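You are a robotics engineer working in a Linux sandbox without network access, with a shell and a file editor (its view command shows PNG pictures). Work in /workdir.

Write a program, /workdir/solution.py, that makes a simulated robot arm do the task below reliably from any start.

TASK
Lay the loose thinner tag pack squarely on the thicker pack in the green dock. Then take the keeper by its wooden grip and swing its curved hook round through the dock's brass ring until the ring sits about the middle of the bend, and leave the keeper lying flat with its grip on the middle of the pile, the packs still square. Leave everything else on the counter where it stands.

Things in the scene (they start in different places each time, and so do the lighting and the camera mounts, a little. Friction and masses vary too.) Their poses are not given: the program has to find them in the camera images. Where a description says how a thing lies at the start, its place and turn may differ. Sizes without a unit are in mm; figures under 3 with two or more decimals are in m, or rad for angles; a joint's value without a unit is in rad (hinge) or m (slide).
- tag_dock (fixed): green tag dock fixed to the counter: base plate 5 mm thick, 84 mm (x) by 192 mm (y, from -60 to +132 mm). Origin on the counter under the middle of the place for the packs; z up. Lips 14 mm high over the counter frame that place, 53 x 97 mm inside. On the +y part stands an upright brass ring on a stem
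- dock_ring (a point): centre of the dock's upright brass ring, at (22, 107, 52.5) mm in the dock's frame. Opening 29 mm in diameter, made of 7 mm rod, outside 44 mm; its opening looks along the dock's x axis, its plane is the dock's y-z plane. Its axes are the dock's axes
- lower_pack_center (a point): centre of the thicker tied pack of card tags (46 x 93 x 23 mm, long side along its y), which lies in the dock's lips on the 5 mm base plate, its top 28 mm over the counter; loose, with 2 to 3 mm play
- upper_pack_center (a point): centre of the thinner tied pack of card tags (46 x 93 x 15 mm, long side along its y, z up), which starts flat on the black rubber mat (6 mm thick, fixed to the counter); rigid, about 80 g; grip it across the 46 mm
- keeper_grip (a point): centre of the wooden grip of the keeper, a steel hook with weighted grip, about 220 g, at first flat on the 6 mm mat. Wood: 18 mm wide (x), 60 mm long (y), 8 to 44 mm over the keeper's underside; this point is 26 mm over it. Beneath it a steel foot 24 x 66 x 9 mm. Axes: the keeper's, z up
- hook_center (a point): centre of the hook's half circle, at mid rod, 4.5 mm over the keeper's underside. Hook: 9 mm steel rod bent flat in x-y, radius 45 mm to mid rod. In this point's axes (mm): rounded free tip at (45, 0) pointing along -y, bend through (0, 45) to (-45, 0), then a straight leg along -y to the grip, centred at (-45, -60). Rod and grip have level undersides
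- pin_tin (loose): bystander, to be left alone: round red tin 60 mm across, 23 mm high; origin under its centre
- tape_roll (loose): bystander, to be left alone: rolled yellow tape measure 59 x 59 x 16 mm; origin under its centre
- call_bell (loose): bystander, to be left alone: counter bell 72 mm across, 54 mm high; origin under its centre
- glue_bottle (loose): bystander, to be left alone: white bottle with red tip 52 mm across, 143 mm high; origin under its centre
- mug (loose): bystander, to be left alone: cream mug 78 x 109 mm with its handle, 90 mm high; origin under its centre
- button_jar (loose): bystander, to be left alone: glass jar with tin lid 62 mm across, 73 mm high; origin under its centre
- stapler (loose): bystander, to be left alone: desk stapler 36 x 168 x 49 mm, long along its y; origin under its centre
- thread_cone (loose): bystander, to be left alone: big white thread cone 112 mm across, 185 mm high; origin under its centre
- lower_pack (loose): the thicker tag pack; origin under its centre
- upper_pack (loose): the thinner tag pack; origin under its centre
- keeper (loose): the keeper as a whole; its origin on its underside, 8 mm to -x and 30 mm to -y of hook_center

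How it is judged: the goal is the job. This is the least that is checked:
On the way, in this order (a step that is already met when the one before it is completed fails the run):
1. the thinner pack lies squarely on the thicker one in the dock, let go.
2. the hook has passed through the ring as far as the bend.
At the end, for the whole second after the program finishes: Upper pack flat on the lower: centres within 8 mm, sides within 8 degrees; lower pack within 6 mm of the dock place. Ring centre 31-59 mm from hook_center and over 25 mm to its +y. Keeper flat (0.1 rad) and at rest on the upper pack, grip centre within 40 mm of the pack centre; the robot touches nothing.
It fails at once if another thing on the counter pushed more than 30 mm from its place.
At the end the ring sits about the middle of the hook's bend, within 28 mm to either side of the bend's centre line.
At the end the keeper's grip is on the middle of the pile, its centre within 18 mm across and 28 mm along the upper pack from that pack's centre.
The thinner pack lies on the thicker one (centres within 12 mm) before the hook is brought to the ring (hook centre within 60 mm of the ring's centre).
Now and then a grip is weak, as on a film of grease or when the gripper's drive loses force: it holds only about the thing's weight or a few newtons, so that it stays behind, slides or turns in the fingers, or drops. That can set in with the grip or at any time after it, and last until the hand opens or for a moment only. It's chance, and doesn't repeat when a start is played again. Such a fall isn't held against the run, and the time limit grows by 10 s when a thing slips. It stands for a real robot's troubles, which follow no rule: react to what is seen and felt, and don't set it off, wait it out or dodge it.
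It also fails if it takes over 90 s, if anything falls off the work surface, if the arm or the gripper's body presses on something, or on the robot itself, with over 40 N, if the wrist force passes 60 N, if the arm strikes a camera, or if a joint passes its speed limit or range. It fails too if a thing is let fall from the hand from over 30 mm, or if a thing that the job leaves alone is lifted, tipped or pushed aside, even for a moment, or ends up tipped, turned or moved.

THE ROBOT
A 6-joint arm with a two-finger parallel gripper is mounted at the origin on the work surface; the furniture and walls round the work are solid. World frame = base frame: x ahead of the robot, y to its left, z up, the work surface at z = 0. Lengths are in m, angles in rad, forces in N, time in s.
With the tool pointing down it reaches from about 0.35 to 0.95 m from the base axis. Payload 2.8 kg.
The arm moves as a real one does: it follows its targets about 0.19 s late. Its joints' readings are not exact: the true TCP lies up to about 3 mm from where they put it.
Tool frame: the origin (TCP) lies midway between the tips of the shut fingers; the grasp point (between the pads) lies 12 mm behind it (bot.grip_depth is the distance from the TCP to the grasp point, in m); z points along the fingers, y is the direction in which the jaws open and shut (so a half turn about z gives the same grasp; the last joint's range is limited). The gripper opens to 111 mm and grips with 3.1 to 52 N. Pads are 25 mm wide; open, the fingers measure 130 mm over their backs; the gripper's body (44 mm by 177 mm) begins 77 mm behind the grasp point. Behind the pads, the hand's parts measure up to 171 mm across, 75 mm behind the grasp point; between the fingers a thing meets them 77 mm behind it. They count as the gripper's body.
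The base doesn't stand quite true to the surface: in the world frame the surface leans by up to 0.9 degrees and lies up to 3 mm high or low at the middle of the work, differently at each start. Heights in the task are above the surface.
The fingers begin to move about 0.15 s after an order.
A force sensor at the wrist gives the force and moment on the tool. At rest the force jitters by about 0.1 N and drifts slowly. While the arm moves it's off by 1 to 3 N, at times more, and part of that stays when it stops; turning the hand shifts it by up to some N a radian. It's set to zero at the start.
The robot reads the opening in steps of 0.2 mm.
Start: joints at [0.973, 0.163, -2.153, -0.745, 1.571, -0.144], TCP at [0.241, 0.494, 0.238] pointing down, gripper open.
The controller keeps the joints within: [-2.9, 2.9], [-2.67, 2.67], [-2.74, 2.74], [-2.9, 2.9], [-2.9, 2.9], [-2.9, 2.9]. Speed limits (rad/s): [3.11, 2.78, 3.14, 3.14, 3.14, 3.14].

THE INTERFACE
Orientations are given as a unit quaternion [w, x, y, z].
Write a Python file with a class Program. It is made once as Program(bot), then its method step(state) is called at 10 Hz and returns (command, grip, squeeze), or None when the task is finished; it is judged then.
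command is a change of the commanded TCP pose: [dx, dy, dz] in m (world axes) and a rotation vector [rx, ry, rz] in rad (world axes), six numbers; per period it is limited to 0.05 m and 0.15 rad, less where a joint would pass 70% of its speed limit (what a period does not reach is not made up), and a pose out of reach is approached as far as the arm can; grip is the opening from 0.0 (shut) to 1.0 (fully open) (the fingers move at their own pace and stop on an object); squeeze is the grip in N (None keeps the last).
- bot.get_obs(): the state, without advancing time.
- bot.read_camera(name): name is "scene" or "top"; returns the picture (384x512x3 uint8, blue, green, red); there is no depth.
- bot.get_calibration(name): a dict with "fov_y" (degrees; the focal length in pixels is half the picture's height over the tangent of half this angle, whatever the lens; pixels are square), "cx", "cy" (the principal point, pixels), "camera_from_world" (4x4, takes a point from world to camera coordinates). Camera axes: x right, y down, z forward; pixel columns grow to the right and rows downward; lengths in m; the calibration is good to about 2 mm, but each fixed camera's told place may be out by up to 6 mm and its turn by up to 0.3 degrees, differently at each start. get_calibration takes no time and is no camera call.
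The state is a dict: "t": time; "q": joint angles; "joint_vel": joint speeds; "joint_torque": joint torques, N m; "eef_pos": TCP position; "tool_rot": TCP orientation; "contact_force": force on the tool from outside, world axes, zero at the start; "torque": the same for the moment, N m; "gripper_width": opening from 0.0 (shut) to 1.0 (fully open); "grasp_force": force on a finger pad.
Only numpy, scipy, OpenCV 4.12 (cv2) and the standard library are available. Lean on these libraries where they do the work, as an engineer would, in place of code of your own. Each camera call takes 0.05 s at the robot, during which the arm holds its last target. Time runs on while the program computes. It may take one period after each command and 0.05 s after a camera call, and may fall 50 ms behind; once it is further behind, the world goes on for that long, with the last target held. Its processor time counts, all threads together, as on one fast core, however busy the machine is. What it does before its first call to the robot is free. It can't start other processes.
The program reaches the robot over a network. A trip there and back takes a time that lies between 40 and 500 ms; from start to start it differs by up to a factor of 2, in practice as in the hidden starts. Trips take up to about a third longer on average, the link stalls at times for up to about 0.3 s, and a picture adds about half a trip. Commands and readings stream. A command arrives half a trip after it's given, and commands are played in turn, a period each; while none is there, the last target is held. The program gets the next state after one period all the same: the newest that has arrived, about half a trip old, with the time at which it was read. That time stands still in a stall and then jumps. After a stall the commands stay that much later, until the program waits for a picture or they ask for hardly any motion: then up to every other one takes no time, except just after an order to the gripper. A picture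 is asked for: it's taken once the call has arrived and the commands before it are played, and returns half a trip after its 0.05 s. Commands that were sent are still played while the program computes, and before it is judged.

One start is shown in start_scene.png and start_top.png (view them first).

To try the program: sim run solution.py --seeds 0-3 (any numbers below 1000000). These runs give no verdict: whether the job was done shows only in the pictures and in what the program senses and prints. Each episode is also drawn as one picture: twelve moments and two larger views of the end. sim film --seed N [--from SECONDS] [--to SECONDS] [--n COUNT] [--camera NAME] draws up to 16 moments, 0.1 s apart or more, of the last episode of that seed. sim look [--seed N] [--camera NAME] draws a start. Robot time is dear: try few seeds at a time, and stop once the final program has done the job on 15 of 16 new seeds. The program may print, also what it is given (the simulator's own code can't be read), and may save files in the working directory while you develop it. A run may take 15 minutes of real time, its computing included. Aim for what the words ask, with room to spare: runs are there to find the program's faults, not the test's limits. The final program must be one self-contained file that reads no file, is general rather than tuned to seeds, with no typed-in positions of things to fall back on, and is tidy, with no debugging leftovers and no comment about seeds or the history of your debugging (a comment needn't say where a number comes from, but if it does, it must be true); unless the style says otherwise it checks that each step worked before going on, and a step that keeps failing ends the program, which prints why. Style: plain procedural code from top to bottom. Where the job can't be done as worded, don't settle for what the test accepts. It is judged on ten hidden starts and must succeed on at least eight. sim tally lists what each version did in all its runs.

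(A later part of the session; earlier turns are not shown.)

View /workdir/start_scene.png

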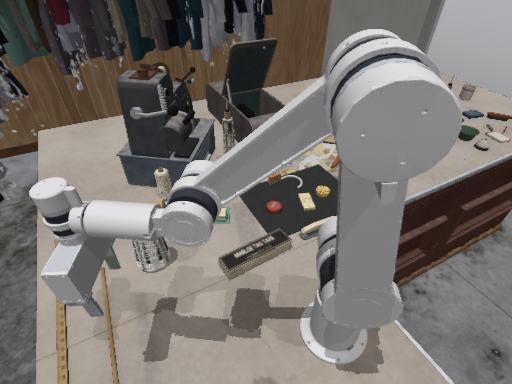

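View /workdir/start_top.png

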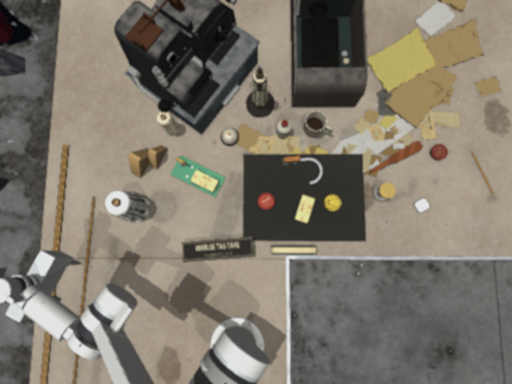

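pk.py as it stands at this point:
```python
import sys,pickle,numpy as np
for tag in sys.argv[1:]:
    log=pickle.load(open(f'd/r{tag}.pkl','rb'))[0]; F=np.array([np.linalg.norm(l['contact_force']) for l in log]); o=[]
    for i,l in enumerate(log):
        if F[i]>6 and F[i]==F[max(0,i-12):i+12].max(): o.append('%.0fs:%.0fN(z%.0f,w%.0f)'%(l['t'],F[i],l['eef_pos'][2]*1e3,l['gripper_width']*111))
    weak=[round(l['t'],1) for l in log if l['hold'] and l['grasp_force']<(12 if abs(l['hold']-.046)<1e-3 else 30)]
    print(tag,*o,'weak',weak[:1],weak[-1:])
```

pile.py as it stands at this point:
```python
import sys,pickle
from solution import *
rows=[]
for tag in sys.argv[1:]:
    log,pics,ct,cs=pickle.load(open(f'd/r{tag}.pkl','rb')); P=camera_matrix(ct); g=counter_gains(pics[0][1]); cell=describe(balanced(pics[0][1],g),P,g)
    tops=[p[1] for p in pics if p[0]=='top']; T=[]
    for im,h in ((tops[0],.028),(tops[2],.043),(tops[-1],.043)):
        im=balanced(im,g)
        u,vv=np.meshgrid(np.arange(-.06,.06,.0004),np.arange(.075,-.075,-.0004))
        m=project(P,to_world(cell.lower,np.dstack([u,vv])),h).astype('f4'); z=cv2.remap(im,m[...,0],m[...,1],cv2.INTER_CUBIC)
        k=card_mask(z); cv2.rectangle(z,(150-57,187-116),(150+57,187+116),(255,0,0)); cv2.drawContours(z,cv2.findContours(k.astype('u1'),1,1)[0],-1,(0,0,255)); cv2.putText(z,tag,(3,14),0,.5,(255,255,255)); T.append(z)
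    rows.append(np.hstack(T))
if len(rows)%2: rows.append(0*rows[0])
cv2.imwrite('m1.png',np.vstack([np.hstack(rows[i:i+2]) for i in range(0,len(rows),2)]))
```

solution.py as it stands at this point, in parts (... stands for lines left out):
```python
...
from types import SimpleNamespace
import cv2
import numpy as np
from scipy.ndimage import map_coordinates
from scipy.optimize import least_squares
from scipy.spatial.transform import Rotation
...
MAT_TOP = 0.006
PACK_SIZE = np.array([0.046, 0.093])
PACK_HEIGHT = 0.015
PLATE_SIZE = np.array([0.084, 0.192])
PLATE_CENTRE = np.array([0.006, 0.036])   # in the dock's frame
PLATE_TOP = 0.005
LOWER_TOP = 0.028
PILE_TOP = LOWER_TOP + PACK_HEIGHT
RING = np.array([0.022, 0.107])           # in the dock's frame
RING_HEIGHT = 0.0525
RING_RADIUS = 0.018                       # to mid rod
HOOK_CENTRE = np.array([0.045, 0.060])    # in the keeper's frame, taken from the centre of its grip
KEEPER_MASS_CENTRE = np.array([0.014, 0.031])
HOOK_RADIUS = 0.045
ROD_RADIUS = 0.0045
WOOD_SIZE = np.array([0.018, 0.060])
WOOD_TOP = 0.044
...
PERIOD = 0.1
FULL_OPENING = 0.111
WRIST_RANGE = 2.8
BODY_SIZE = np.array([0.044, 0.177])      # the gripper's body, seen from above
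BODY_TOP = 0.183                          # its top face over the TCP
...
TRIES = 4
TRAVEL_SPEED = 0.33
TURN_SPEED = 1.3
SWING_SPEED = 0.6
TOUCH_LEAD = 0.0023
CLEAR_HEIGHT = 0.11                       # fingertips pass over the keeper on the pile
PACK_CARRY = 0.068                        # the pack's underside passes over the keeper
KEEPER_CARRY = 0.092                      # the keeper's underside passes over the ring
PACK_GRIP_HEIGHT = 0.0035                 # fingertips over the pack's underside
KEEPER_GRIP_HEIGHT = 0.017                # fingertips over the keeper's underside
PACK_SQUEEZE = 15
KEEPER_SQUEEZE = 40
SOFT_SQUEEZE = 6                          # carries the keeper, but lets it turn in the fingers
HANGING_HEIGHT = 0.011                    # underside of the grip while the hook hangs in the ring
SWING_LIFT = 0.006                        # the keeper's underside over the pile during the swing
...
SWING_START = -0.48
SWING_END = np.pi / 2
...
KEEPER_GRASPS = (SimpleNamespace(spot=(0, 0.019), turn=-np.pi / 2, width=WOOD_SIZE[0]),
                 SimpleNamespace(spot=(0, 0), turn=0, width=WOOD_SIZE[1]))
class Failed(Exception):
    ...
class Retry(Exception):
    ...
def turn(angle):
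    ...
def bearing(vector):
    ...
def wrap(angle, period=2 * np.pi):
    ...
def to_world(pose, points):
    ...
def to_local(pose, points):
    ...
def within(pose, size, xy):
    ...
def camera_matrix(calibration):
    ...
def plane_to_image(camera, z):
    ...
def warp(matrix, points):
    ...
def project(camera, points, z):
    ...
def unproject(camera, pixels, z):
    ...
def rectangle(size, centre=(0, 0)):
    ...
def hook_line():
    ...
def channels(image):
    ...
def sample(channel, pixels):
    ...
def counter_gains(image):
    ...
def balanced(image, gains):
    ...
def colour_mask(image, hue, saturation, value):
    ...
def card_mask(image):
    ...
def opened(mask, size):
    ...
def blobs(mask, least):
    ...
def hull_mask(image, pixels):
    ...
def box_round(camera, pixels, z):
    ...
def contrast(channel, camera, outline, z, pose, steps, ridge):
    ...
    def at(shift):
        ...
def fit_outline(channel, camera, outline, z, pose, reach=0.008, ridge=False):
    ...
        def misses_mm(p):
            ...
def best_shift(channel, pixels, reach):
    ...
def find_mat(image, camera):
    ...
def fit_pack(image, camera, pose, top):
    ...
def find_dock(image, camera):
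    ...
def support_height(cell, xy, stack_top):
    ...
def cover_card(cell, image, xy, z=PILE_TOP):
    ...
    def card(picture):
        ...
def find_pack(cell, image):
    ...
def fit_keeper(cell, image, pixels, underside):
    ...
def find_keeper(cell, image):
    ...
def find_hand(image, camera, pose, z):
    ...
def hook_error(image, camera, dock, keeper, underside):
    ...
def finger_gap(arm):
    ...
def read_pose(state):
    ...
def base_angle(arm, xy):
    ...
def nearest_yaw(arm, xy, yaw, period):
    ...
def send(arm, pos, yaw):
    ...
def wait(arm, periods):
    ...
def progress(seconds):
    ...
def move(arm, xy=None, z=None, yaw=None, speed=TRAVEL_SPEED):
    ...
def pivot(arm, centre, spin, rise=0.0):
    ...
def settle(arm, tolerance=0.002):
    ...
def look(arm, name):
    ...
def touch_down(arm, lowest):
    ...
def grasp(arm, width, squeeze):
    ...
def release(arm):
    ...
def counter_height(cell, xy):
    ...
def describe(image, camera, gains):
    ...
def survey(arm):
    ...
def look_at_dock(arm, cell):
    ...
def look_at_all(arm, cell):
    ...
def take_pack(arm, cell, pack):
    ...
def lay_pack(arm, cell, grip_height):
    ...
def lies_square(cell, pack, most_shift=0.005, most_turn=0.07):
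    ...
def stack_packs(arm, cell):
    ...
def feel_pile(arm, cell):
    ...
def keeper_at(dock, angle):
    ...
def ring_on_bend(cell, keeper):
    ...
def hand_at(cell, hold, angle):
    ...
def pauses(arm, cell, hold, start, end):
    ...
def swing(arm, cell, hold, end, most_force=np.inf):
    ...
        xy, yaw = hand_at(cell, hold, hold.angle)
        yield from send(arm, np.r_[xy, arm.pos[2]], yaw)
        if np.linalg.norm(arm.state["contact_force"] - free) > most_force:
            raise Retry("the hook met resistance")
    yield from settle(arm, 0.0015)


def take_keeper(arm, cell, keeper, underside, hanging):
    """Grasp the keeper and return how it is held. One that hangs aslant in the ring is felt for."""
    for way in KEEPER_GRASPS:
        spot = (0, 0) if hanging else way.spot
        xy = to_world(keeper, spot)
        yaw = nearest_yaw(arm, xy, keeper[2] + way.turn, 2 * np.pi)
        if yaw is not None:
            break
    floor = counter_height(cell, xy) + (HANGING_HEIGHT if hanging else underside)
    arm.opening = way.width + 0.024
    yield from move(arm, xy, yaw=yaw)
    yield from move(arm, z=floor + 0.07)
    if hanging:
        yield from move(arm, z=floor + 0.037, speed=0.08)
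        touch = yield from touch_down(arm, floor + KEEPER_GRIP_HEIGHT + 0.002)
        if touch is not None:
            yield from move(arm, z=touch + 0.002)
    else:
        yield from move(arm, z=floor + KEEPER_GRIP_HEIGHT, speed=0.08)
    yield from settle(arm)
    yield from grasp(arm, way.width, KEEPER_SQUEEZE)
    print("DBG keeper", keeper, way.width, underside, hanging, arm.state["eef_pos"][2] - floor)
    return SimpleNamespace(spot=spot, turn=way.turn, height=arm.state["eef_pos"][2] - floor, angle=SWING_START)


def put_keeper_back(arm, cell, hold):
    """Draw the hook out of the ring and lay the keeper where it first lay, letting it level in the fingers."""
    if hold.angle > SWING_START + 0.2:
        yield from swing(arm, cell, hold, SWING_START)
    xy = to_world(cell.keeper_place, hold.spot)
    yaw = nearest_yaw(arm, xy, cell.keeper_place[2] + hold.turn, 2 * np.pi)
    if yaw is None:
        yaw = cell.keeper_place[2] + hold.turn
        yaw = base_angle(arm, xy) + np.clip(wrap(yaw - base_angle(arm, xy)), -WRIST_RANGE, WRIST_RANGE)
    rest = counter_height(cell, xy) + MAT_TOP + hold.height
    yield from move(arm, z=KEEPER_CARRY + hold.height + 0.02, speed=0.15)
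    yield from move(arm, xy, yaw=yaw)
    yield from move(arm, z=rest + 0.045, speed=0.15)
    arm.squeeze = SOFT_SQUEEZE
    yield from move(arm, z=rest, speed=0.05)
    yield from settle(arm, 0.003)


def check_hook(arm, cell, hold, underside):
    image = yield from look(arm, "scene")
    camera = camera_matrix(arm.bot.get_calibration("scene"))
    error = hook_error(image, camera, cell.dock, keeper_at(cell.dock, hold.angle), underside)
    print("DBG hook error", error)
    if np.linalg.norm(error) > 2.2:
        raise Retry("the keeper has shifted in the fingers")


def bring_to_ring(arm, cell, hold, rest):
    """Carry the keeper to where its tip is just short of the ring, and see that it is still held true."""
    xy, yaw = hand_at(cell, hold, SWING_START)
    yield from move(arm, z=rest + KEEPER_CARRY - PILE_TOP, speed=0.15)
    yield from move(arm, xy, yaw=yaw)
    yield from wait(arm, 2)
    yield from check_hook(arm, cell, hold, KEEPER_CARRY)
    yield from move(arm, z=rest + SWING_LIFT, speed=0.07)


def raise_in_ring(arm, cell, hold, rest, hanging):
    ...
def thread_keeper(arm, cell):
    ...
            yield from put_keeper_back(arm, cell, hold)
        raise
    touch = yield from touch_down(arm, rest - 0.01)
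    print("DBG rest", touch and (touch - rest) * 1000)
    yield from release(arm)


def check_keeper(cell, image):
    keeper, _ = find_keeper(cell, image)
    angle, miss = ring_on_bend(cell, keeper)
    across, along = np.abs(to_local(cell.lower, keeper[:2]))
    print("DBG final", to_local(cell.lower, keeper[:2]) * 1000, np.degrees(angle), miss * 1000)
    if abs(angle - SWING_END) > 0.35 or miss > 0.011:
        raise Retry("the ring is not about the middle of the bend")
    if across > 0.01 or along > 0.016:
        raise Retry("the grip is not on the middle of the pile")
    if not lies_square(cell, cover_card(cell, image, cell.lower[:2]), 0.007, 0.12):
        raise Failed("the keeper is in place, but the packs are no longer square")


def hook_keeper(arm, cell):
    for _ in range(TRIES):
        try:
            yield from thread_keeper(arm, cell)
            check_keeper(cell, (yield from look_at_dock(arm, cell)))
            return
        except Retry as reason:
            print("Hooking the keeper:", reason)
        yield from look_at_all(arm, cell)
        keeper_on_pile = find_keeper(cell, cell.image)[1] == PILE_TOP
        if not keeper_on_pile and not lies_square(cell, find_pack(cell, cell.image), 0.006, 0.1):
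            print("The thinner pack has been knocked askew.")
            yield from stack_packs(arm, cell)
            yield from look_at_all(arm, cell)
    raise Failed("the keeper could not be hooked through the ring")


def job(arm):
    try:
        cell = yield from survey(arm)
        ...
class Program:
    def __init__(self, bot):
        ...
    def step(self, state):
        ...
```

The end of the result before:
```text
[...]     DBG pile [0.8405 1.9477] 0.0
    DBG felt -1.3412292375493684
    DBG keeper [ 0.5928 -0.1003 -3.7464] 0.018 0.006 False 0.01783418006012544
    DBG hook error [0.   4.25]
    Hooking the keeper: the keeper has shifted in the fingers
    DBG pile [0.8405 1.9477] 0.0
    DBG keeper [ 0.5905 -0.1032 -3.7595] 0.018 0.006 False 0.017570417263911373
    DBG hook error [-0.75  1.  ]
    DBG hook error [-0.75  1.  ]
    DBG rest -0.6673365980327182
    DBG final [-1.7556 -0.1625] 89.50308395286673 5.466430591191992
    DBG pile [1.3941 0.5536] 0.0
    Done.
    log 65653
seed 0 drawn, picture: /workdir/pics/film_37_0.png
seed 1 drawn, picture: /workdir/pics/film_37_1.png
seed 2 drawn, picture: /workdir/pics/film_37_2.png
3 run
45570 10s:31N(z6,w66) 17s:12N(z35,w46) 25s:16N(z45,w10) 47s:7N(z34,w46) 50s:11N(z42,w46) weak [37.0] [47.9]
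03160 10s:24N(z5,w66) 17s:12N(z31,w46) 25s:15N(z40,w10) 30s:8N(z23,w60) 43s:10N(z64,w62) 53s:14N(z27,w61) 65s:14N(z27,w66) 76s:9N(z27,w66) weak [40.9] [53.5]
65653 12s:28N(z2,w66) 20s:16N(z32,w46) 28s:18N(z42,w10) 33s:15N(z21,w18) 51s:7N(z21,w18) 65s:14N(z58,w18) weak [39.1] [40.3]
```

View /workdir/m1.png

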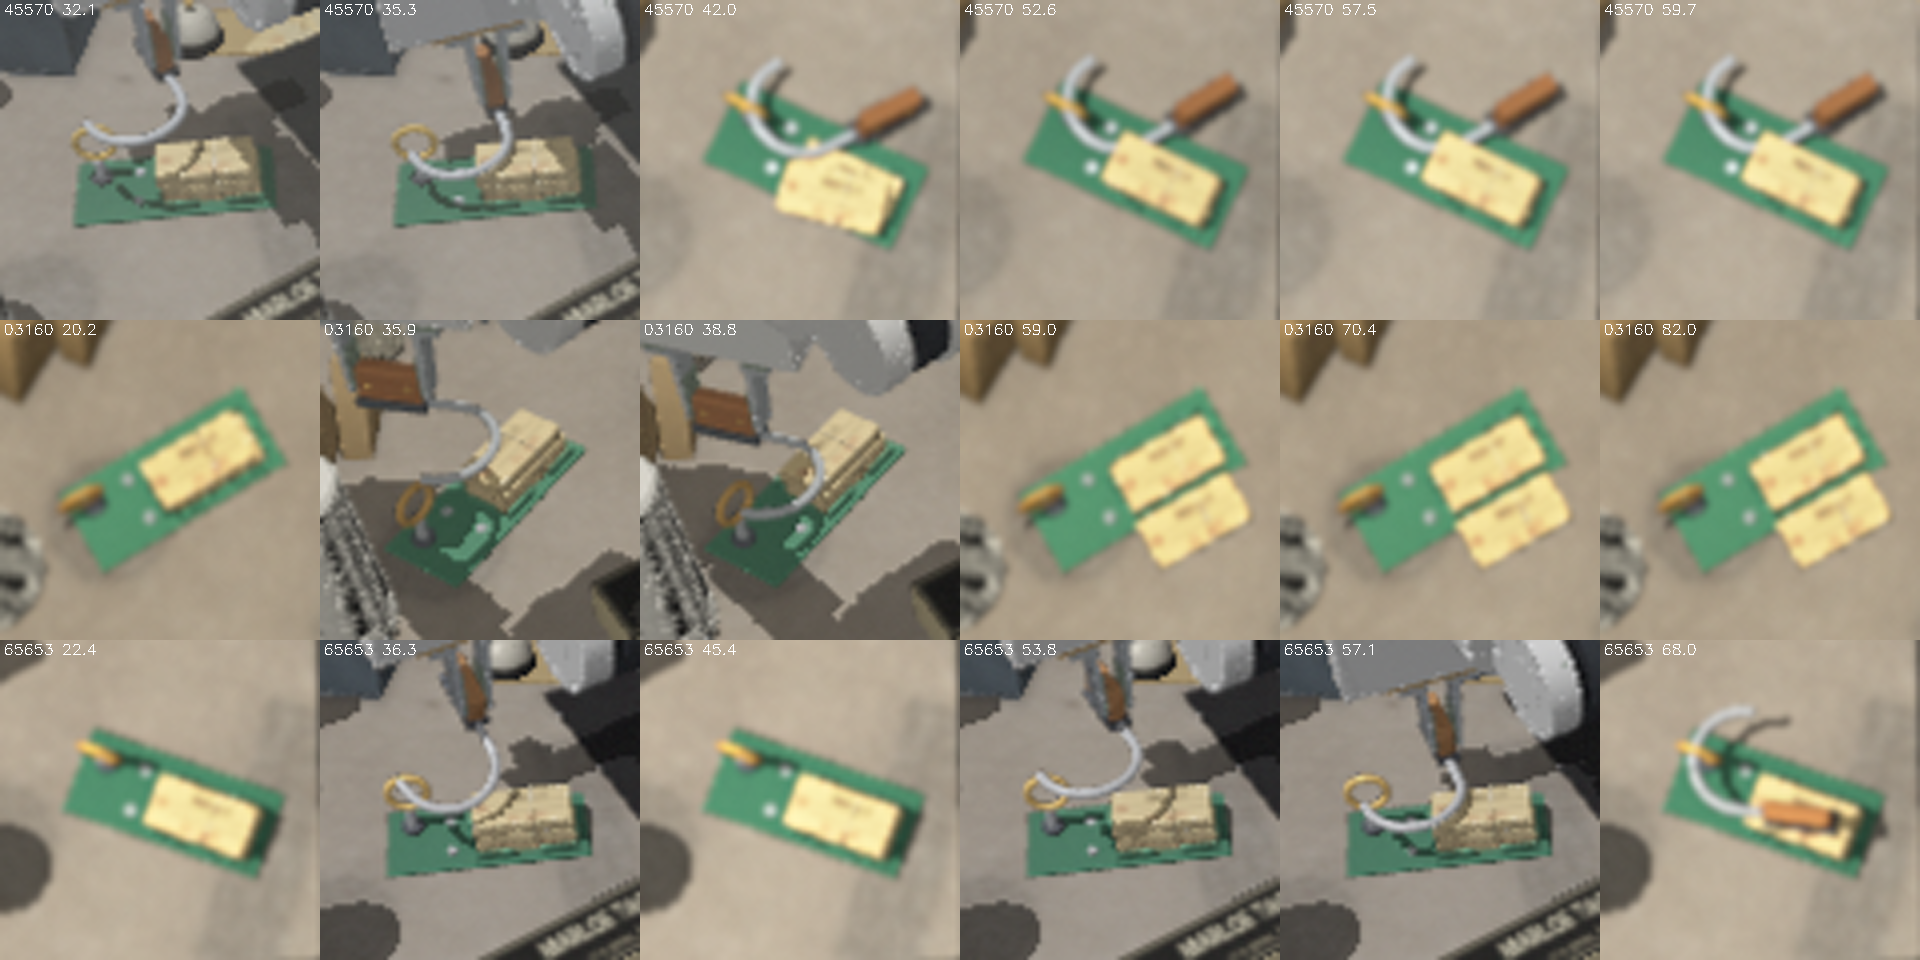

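```bash
cd /workdir; python3 - <<'E'
s=open('solution.py').read()
def rep(a,b):
    global s
    assert s.count(a)==1,a
    s=s.replace(a,b)
def between(a,b,new):
    global s
    i=s.index(a); j=s.index(b); s=s[:i]+new+s[j:]
between("def take_keeper(","def put_keeper_back(",'''def take_keeper(arm, cell):
    """Grasp the keeper and return how it is held. One that hangs aslant in the ring is felt for."""
    keeper, underside = find_keeper(cell, cell.image)
    angle, miss = ring_on_bend(cell, keeper)
    cell.hooked = cell.hooked and angle > 0 and miss < 0.016
    hanging = cell.hooked and underside != PILE_TOP
    for way in KEEPER_GRASPS:
        spot = (0, 0) if hanging else way.spot
        xy = to_world(keeper, spot)
        yaw = nearest_yaw(arm, xy, keeper[2] + way.turn, 2 * np.pi)
        if yaw is not None:
            break
    floor = counter_height(cell, xy) + (HANGING_HEIGHT if hanging else underside)
    arm.opening = way.width + 0.024
    yield from move(arm, xy, yaw=yaw)
    yield from move(arm, z=floor + 0.06)
    if hanging:
        yield from move(arm, z=floor + 0.037, speed=0.08)
        touch = yield from touch_down(arm, floor + KEEPER_GRIP_HEIGHT + 0.002)
        if touch is not None:
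            yield from move(arm, z=touch + 0.004)
    else:
        yield from move(arm, z=floor + KEEPER_GRIP_HEIGHT, speed=0.08)
    yield from settle(arm)
    yield from grasp(arm, way.width, KEEPER_SQUEEZE)
    print("DBG keeper", keeper, way.width, underside, hanging)
    height = arm.state["eef_pos"][2] - floor
    return SimpleNamespace(spot=spot, turn=way.turn, height=height, hanging=hanging,
                           angle=angle if cell.hooked else SWING_START,
                           on_pile=counter_height(cell, cell.dock[:2]) + PILE_TOP + height)


''')
between("def put_keeper_back(","def check_hook(",'''def put_keeper_back(arm, cell, hold):
    """Draw the hook out of the ring and lay the keeper where it first lay, letting it level in the fingers."""
    if hold.angle > SWING_START + 0.2:
        yield from swing(arm, cell, hold, SWING_START)
    xy = to_world(cell.keeper_place, hold.spot)
    base = base_angle(arm, xy)
    yaw = base + np.clip(wrap(cell.keeper_place[2] + hold.turn - base), -WRIST_RANGE, WRIST_RANGE)
    on_mat = counter_height(cell, xy) + MAT_TOP + hold.height
    yield from move(arm, z=KEEPER_CARRY + hold.height + 0.02, speed=0.15)
    yield from move(arm, xy, yaw=yaw)
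    yield from move(arm, z=on_mat + 0.045, speed=0.15)
    arm.squeeze = SOFT_SQUEEZE
    yield from move(arm, z=on_mat, speed=0.05)
    yield from settle(arm, 0.005)


''')
between("def bring_to_ring(","def check_keeper(",'''def bring_to_ring(arm, cell, hold):
    """Carry the keeper to where its tip is just short of the ring, and see that it is still held true."""
    xy, yaw = hand_at(cell, hold, SWING_START)
    yield from move(arm, z=hold.on_pile + KEEPER_CARRY - PILE_TOP, speed=0.15)
    yield from move(arm, xy, yaw=yaw)
    yield from wait(arm, 2)
    yield from check_hook(arm, cell, hold, KEEPER_CARRY)
    yield from move(arm, z=hold.on_pile + SWING_LIFT, speed=0.07)
    yield from settle(arm)


def raise_in_ring(arm, cell, hold):
    """Bring a keeper whose hook is in the ring already back onto the path of the swing."""
    ring = to_world(cell.dock, RING)
    xy, yaw = hand_at(cell, hold, hold.angle)
    if hold.hanging:                           # let the ring guide it, and keep it clear of the pile
        arm.squeeze = SOFT_SQUEEZE
        yield from pivot(arm, ring, 0.18, rise=0.006)
    yield from move(arm, z=hold.on_pile + SWING_LIFT + (HANGING_HEIGHT if hold.hanging else 0), speed=0.04)
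    yield from pivot(arm, ring, yaw - arm.yaw)
    yield from move(arm, xy, speed=0.03)
    yield from settle(arm)


def thread_keeper(arm, cell):
    hold = yield from take_keeper(arm, cell)
    try:
        if cell.hooked:
            yield from raise_in_ring(arm, cell, hold)
        else:
            yield from bring_to_ring(arm, cell, hold)
        for stop in pauses(arm, cell, hold, hold.angle, SWING_END):
            yield from swing(arm, cell, hold, stop, most_force=12 if hold.hanging else 8)
            if hold.angle < -0.25:
                yield from check_hook(arm, cell, hold, PILE_TOP + SWING_LIFT)
    except Retry:
        if arm.holding:
            yield from put_keeper_back(arm, cell, hold)
        raise
    touch = yield from touch_down(arm, hold.on_pile - 0.01)
    print("DBG rest", touch and (touch - hold.on_pile) * 1000)
    yield from release(arm)


def mend_pile(arm, cell):
    """Lay the thinner pack again if a slipping keeper has knocked it, first taking the keeper out of the way."""
    if lies_square(cell, find_pack(cell, cell.image), 0.006, 0.1):
        return
    print("The thinner pack has been knocked askew.")
    keeper, _ = find_keeper(cell, cell.image)
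    if any(within(cell.lower, PACK_SIZE + 0.05, xy) for xy in to_world(keeper, np.r_[hook_line()[0], [(0, 0)]])):
        hold = yield from take_keeper(arm, cell)
        if cell.hooked:
            yield from raise_in_ring(arm, cell, hold)
        yield from put_keeper_back(arm, cell, hold)
        yield from look_at_all(arm, cell)
    yield from stack_packs(arm, cell)


''')
between("def hook_keeper(","def job(",'''def hook_keeper(arm, cell):
    for attempt in range(TRIES):
        try:
            if attempt:
                yield from look_at_all(arm, cell)
                yield from mend_pile(arm, cell)
            yield from thread_keeper(arm, cell)
            check_keeper(cell, (yield from look_at_dock(arm, cell)))
            return
        except Retry as reason:
            print("Hooking the keeper:", reason)
    raise Failed("the keeper could not be hooked through the ring")


''')
rep('np.degrees(angle), miss * 1000)','np.degrees(angle), (to_local(keeper, to_world(cell.dock, RING)) - HOOK_CENTRE) * 1000, "dock", cell.dock)')
open('solution.py','w').write(s)
E
rm faults.json; sim run dev.py --seeds 20-27 | tee o.txt | grep -v "drawn\|printed"; T=$(grep "log " o.txt | awk '{print $2}'); python3 pk.py $T; python3 pile.py $T
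```

View /workdir/m1.png

```text
seed 20: ran (55.02 s, 0.43 s of it while the program computed)
  peaks (forces smoothed over 0.04 s; joint_speed as a share of its limit): {'wrist_N': 24.71, 'joint_speed': 0.52}
    DBG hand [ 0.9192 -4.2417] 0.9516129032258065
    DBG touches [2.6728911831166817, -1.469501163995579] 0.004656252294653936 17.85
    DBG pile [-1.3363  5.2406] 3.0000000000000044
    Laying the pack: the pack does not lie square
    DBG pile [0.0786 4.7428] 0.0
    DBG felt -2.632514478952831
    DBG keeper [ 0.5461 -0.108  -3.9381] 0.018 0.006 False
    DBG hook error [-0.25  0.  ]
    DBG hook error [-0.25  0.5 ]
    DBG rest -0.7985226614336192
    DBG final [-5.1858 -2.0544] 91.63431317803882 [-1.2281 43.0431] dock [0.6217 0.0867 0.3209]
    DBG pile [-1.415   0.4979] 0.0
    Done.
    log 99817
seed 21: ran (46.75 s, 0.34 s of it while the program computed)
  peaks (forces smoothed over 0.04 s; joint_speed as a share of its limit): {'wrist_N': 21.78, 'joint_speed': 0.43}
    DBG hand [5.9792 5.4524] 1.0
    DBG touches [4.372966886290627, -0.28348201339937346] 0.004624458332711075 17.3917
    DBG pile [1.5139 1.486 ] 0.0
    DBG felt -1.4153595857934604
    DBG keeper [ 0.5735 -0.0605 -3.8837] 0.018 0.006 False
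    DBG hook error [ 0.   -0.25]
    DBG hook error [-0.25  0.5 ]
    DBG rest 0.2512894862088805
    DBG final [-2.6623  0.9729] 90.74968790228064 [-0.4962 37.9236] dock [0.5239 0.1065 0.0199]
    DBG pile [ 1.4999 -0.014 ] 0.0
    Done.
    log 19946
seed 22: ran (56.43 s, 0.33 s of it while the program computed)
  peaks (forces smoothed over 0.04 s; joint_speed as a share of its limit): {'wrist_N': 25.23, 'joint_speed': 0.39}
    DBG hand [-0.1799 -1.4763] 1.0
    DBG touches [-1.709364646858549, -2.808170809573105] 0.004148038045552119 20.1167
    DBG pile [ 1.381  -0.5856] 0.0
    DBG felt -3.9573355763119697
    DBG keeper [ 0.4432 -0.2855 -2.5353] 0.06 0.006 False
    DBG hook error [-0.25  0.  ]
    DBG hook error [0. 0.]
    DBG rest -0.6512303661405372
    DBG final [-0.1729 -5.814 ] 92.87745392227515 [-2.2093 43.9554] dock [0.4784 0.127  0.3977]
    DBG pile [ 1.381  -0.5856] 0.0
    Done.
    log 99155
seed 23: ran (52.75 s, 0.33 s of it while the program computed)
  peaks (forces smoothed over 0.04 s; joint_speed as a share of its limit): {'wrist_N': 28.78, 'joint_speed': 0.53}
    DBG hand [ 2.166  -2.6694] 1.0
    DBG touches [3.0007595972566437, -0.638519661191158] 0.004138789250633134 19.0833
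    DBG pile [ 2.0288 -0.6198] 0.0
    DBG felt -1.7094091300181302
    DBG keeper [ 0.5113 -0.2722 -3.8836] 0.018 0.006 False
    DBG hook error [-0.25  0.25]
    DBG hook error [-0.5  0. ]
    DBG rest 0.19522284179485788
    DBG final [-2.9834 -2.6563] 89.07558629878451 [ 0.6694 41.4838] dock [ 0.4855  0.1784 -0.4799]
    DBG pile [ 2.0288 -0.6198] 0.0
    Done.
    log 78453
seed 24: ran (51.03 s, 0.31 s of it while the program computed)
  peaks (forces smoothed over 0.04 s; joint_speed as a share of its limit): {'wrist_N': 18.6, 'joint_speed': 0.46}
    DBG hand [-3.3534  8.5285] 1.0
    DBG touches [-3.405400973838237, 0.857061490808695] 0.004708514157057352 18.475
    DBG pile [-1.4983 -1.5017] 0.0
    DBG felt 0.27627168833216365
    DBG keeper [ 0.6196 -0.0946 -3.7654] 0.018 0.006 False
    DBG hook error [0.   0.75]
    DBG hook error [0. 1.]
    DBG rest -1.339867735419782
    DBG final [-2.1694 -1.1433] 89.83996517582324 [ 0.1149 41.1364] dock [0.5039 0.0939 0.0044]
    DBG pile [-1.4983 -1.5017] 0.0
    Done.
    log 06226
seed 25: ran (49.13 s, 0.28 s of it while the program computed)
  peaks (forces smoothed over 0.04 s; joint_speed as a share of its limit): {'wrist_N': 24.26, 'joint_speed': 0.48}
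    DBG hand [-3.3193 -0.2872] 1.0
    DBG touches [2.2910471472486136, -0.058069013793741325] 0.004770433834727854 17.7833
    DBG pile [-0.9815 -3.2073] 0.0
    DBG felt -1.3990835446508614
    DBG keeper [ 0.5159 -0.2019 -3.3114] 0.018 0.006 False
    DBG hook error [0.75 0.5 ]
    DBG hook error [0.5 0.5]
    DBG rest 0.4684951019663375
    DBG final [-3.8931 -2.9473] 87.71907003288472 [ 1.7274 43.369 ] dock [ 0.4471  0.1639 -0.17  ]
    DBG pile [-0.9815 -3.2073] 0.0
    Done.
    log 86060
seed 26: ran (47.93 s, 0.34 s of it while the program computed)
  peaks (forces smoothed over 0.04 s; joint_speed as a share of its limit): {'wrist_N': 23.3, 'joint_speed': 0.52}
    DBG hand [-4.5518  4.41  ] 1.0
    DBG touches [-1.4499342168097455, -3.736915452192947] 0.0041755339671074206 17.8667
    DBG pile [0. 0.] 0.0
    DBG felt -5.256740719359415
    DBG keeper [ 0.5804 -0.2837 -2.9001] 0.018 0.006 False
    DBG hook error [0.75 0.25]
    DBG hook error [0.25 0.75]
    DBG rest 2.2261764537383213
    DBG final [-3.4686 -2.7355] 88.0416437790764 [ 1.4258 41.6971] dock [ 0.5147  0.1024 -0.1434]
    DBG pile [1.4838 0.2197] 0.0
    Done.
    log 58943
seed 27: ran (50.07 s, 0.34 s of it while the program computed)
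  peaks (forces smoothed over 0.04 s; joint_speed as a share of its limit): {'wrist_N': 36.08, 'joint_speed': 0.59}
    DBG hand [ 5.0029 -0.0484] 1.0
    DBG touches [1.6313474602713176, 2.9085078954553985] 0.004185705969378171 16.8583
    DBG pile [-1.489   0.1812] 0.0
    DBG felt 1.7889123481041116
    DBG keeper [ 0.525  -0.2914 -2.6295] 0.018 0.006 False
    DBG hook error [0.25 0.  ]
    DBG hook error [-0.25  1.  ]
    DBG rest 1.9260896027755852
    DBG final [-3.1363 -4.6932] 90.12232366718328 [-0.0952 44.579 ] dock [0.4546 0.1967 0.1263]
    DBG pile [-0.1812 -1.489 ] 0.0
    Done.
    log 80148
8 run
99817 10s:25N(z9,w66) 18s:13N(z31,w46) 33s:7N(z40,w10) 37s:8N(z23,w18) 51s:9N(z57,w18) weak [] []
19946 9s:24N(z10,w66) 18s:13N(z32,w46) 26s:16N(z42,w10) 29s:9N(z24,w18) 42s:11N(z59,w18) weak [] []
99155 12s:26N(z4,w66) 20s:14N(z29,w46) 29s:14N(z39,w10) 29s:14N(z39,w10) 35s:7N(z23,w60) 52s:16N(z56,w60) weak [] []
78453 10s:30N(z9,w66) 19s:19N(z31,w46) 28s:15N(z41,w10) 33s:9N(z28,w18) 36s:6N(z113,w18) weak [] []
06226 11s:15N(z3,w66) 19s:10N(z34,w46) 27s:19N(z43,w10) 32s:14N(z22,w18) 46s:13N(z60,w18) weak [17.8] [18.3]
86060 10s:25N(z8,w66) 18s:12N(z33,w46) 26s:18N(z42,w10) 45s:10N(z59,w18) weak [] []
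58943 9s:24N(z4,w66) 18s:12N(z28,w46) 26s:14N(z38,w10) 30s:10N(z24,w18) 44s:11N(z58,w18) weak [] []
80148 9s:36N(z7,w66) 17s:12N(z35,w46) 26s:15N(z45,w10) 46s:11N(z64,w18) weak [] []
```

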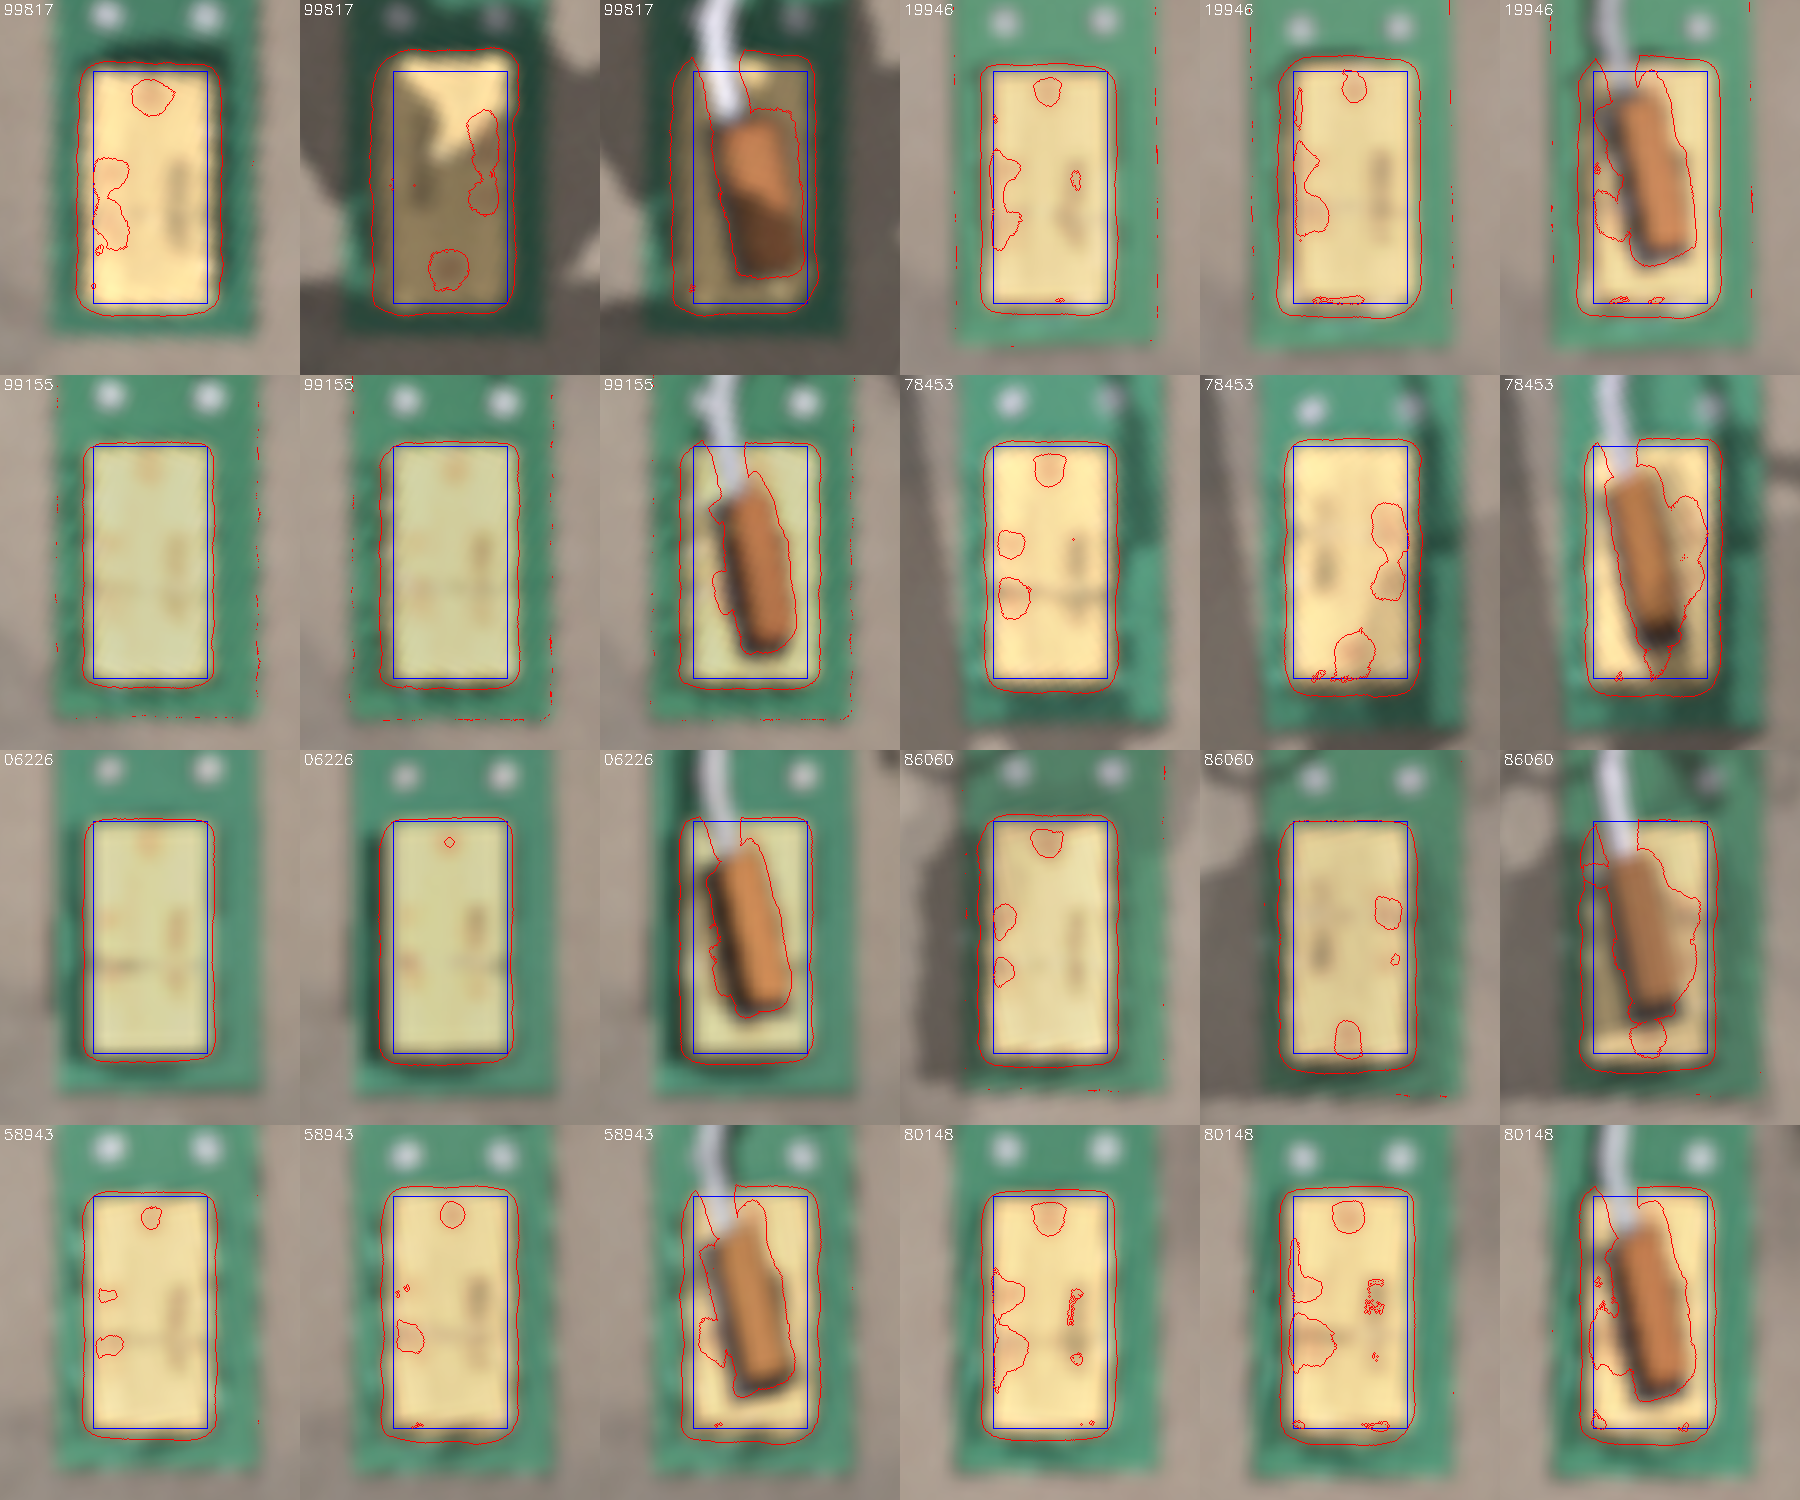

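```bash
cd /workdir; cat > t7.py <<'E'
import sys,pickle
from solution import *
np.set_printoptions(precision=1,suppress=True,linewidth=200)
T=[]
for tag in sys.argv[1:]:
    log,pics,ct,cs=pickle.load(open(f'd/r{tag}.pkl','rb')); P=camera_matrix(ct); g=counter_gains(pics[0][1])
    tops=[p for p in pics if p[0]=='top']; offs=[]
    for n,im,st in (tops[1],tops[2],tops[-1]):
        p=read_pose(st); q,s=find_hand(im,P,p,st['eef_pos'][2]); offs.append(np.r_[(q-p)[:2]*1e3,s*10])
    P[:,3]+=P[:,:2]@offs[0][:2]/1e3
    cell=describe(balanced(tops[0][1],g),P,g); o=[]
    for raw in (tops[0][1],tops[-1][1]):
        im=balanced(raw,g); k,u=find_keeper(cell,im); b,gg,r=channels(im)
        h,_=fit_outline(b+2*(b-gg),P,hook_line(),u+.0045,k,ridge=True); w,_=fit_outline(r-gg,P,rectangle(WOOD_SIZE),u+.04,k)
        o+=[np.degrees(k[2]).round(),(to_local(k,to_world(h,HOOK_CENTRE))-HOOK_CENTRE)*1e3]
    print(tag,*offs,'|',*o)
    k,u=find_keeper(cell,cell.image)
    uu,vv=np.meshgrid(np.arange(-.03,.11,.0005),np.arange(.125,-.05,-.0005))
    m=project(P,to_world(k,np.dstack([uu,vv])),.0105).astype('f4'); z=cv2.remap(cell.image,m[...,0],m[...,1],cv2.INTER_CUBIC)
    for pts,hh,c in ((hook_line()[0],.0105,(0,0,255)),(rectangle(WOOD_SIZE)[0],.05,(255,0,0)),(rectangle(np.array([.024,.066]))[0],.015,(0,255,0))):
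        for x,y in to_local(k,unproject(P,project(P,to_world(k,pts),hh),.0105)): cv2.circle(z,(int(round((x+.03)/.0005)),int(round((.125-y)/.0005))),1,c,-1)
    T.append(z)
cv2.imwrite('m1.png',np.vstack([np.hstack(T[:5]),np.hstack(T[5:10])]))
E
python3 t7.py 99817 19946 99155 78453 06226 86060 58943 80148 65653 69283
```

View /workdir/m1.png

```text
99817 [ 0.9 -4.2  9.5] [ 1.1 -4.9  8.2] [ 0.8 -3.3  6.8] | -226.0 [0.2 0.3] 27.0 [-1.2 -1.6]
19946 [ 6.   5.5 10. ] [10.4  3.3  5. ] [5.9 5.2 8.7] | -223.0 [0.2 0.3] 13.0 [0.2 0.3]
99155 [-0.2 -1.5 10. ] [-0.9 -0.3  6.8] [-0.5 -1.4  8.1] | -145.0 [0.3 0.4] 34.0 [0.  0.1]
78453 [ 2.2 -2.7 10. ] [3.9 6.2 7.3] [-0.8  0.6  5.3] | -223.0 [-0.1 -0.2] -16.0 [0.5 0.6]
06226 [-3.4  8.5 10. ] [-7.   9.1  5. ] [-3.4  9.6  8.9] | -216.0 [-0.7 -1. ] 12.0 [0.6 0.8]
86060 [-3.3 -0.3 10. ] [-4.9  0.8  5.5] [-3.7  1.2  8.4] | -190.0 [-0.1 -0.1] 1.0 [0. 0.]
58943 [-4.6  4.4 10. ] [-7.3  5.9  5.8] [-9.5  4.5  5.3] | -166.0 [0.1 0.1] 4.0 [0.1 0.1]
80148 [ 5. -0. 10.] [4.9 0.5 8.4] [5.2 0.1 9.4] | -151.0 [0.3 0.3] 18.0 [0.5 0.6]
65653 [ 6.4  1.8 10. ] [6.3 3.1 6.6] [4.5 3.1 6.9] | -215.0 [-0.3 -0.4] -9.0 [0.6 0.8]
69283 [ 2.5 -3.  10. ] [ 2.2 -3.4  9.5] [ 2.7 -3.2 10. ] | 117.0 [0. 0.] 37.0 [0.7 1. ]
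```

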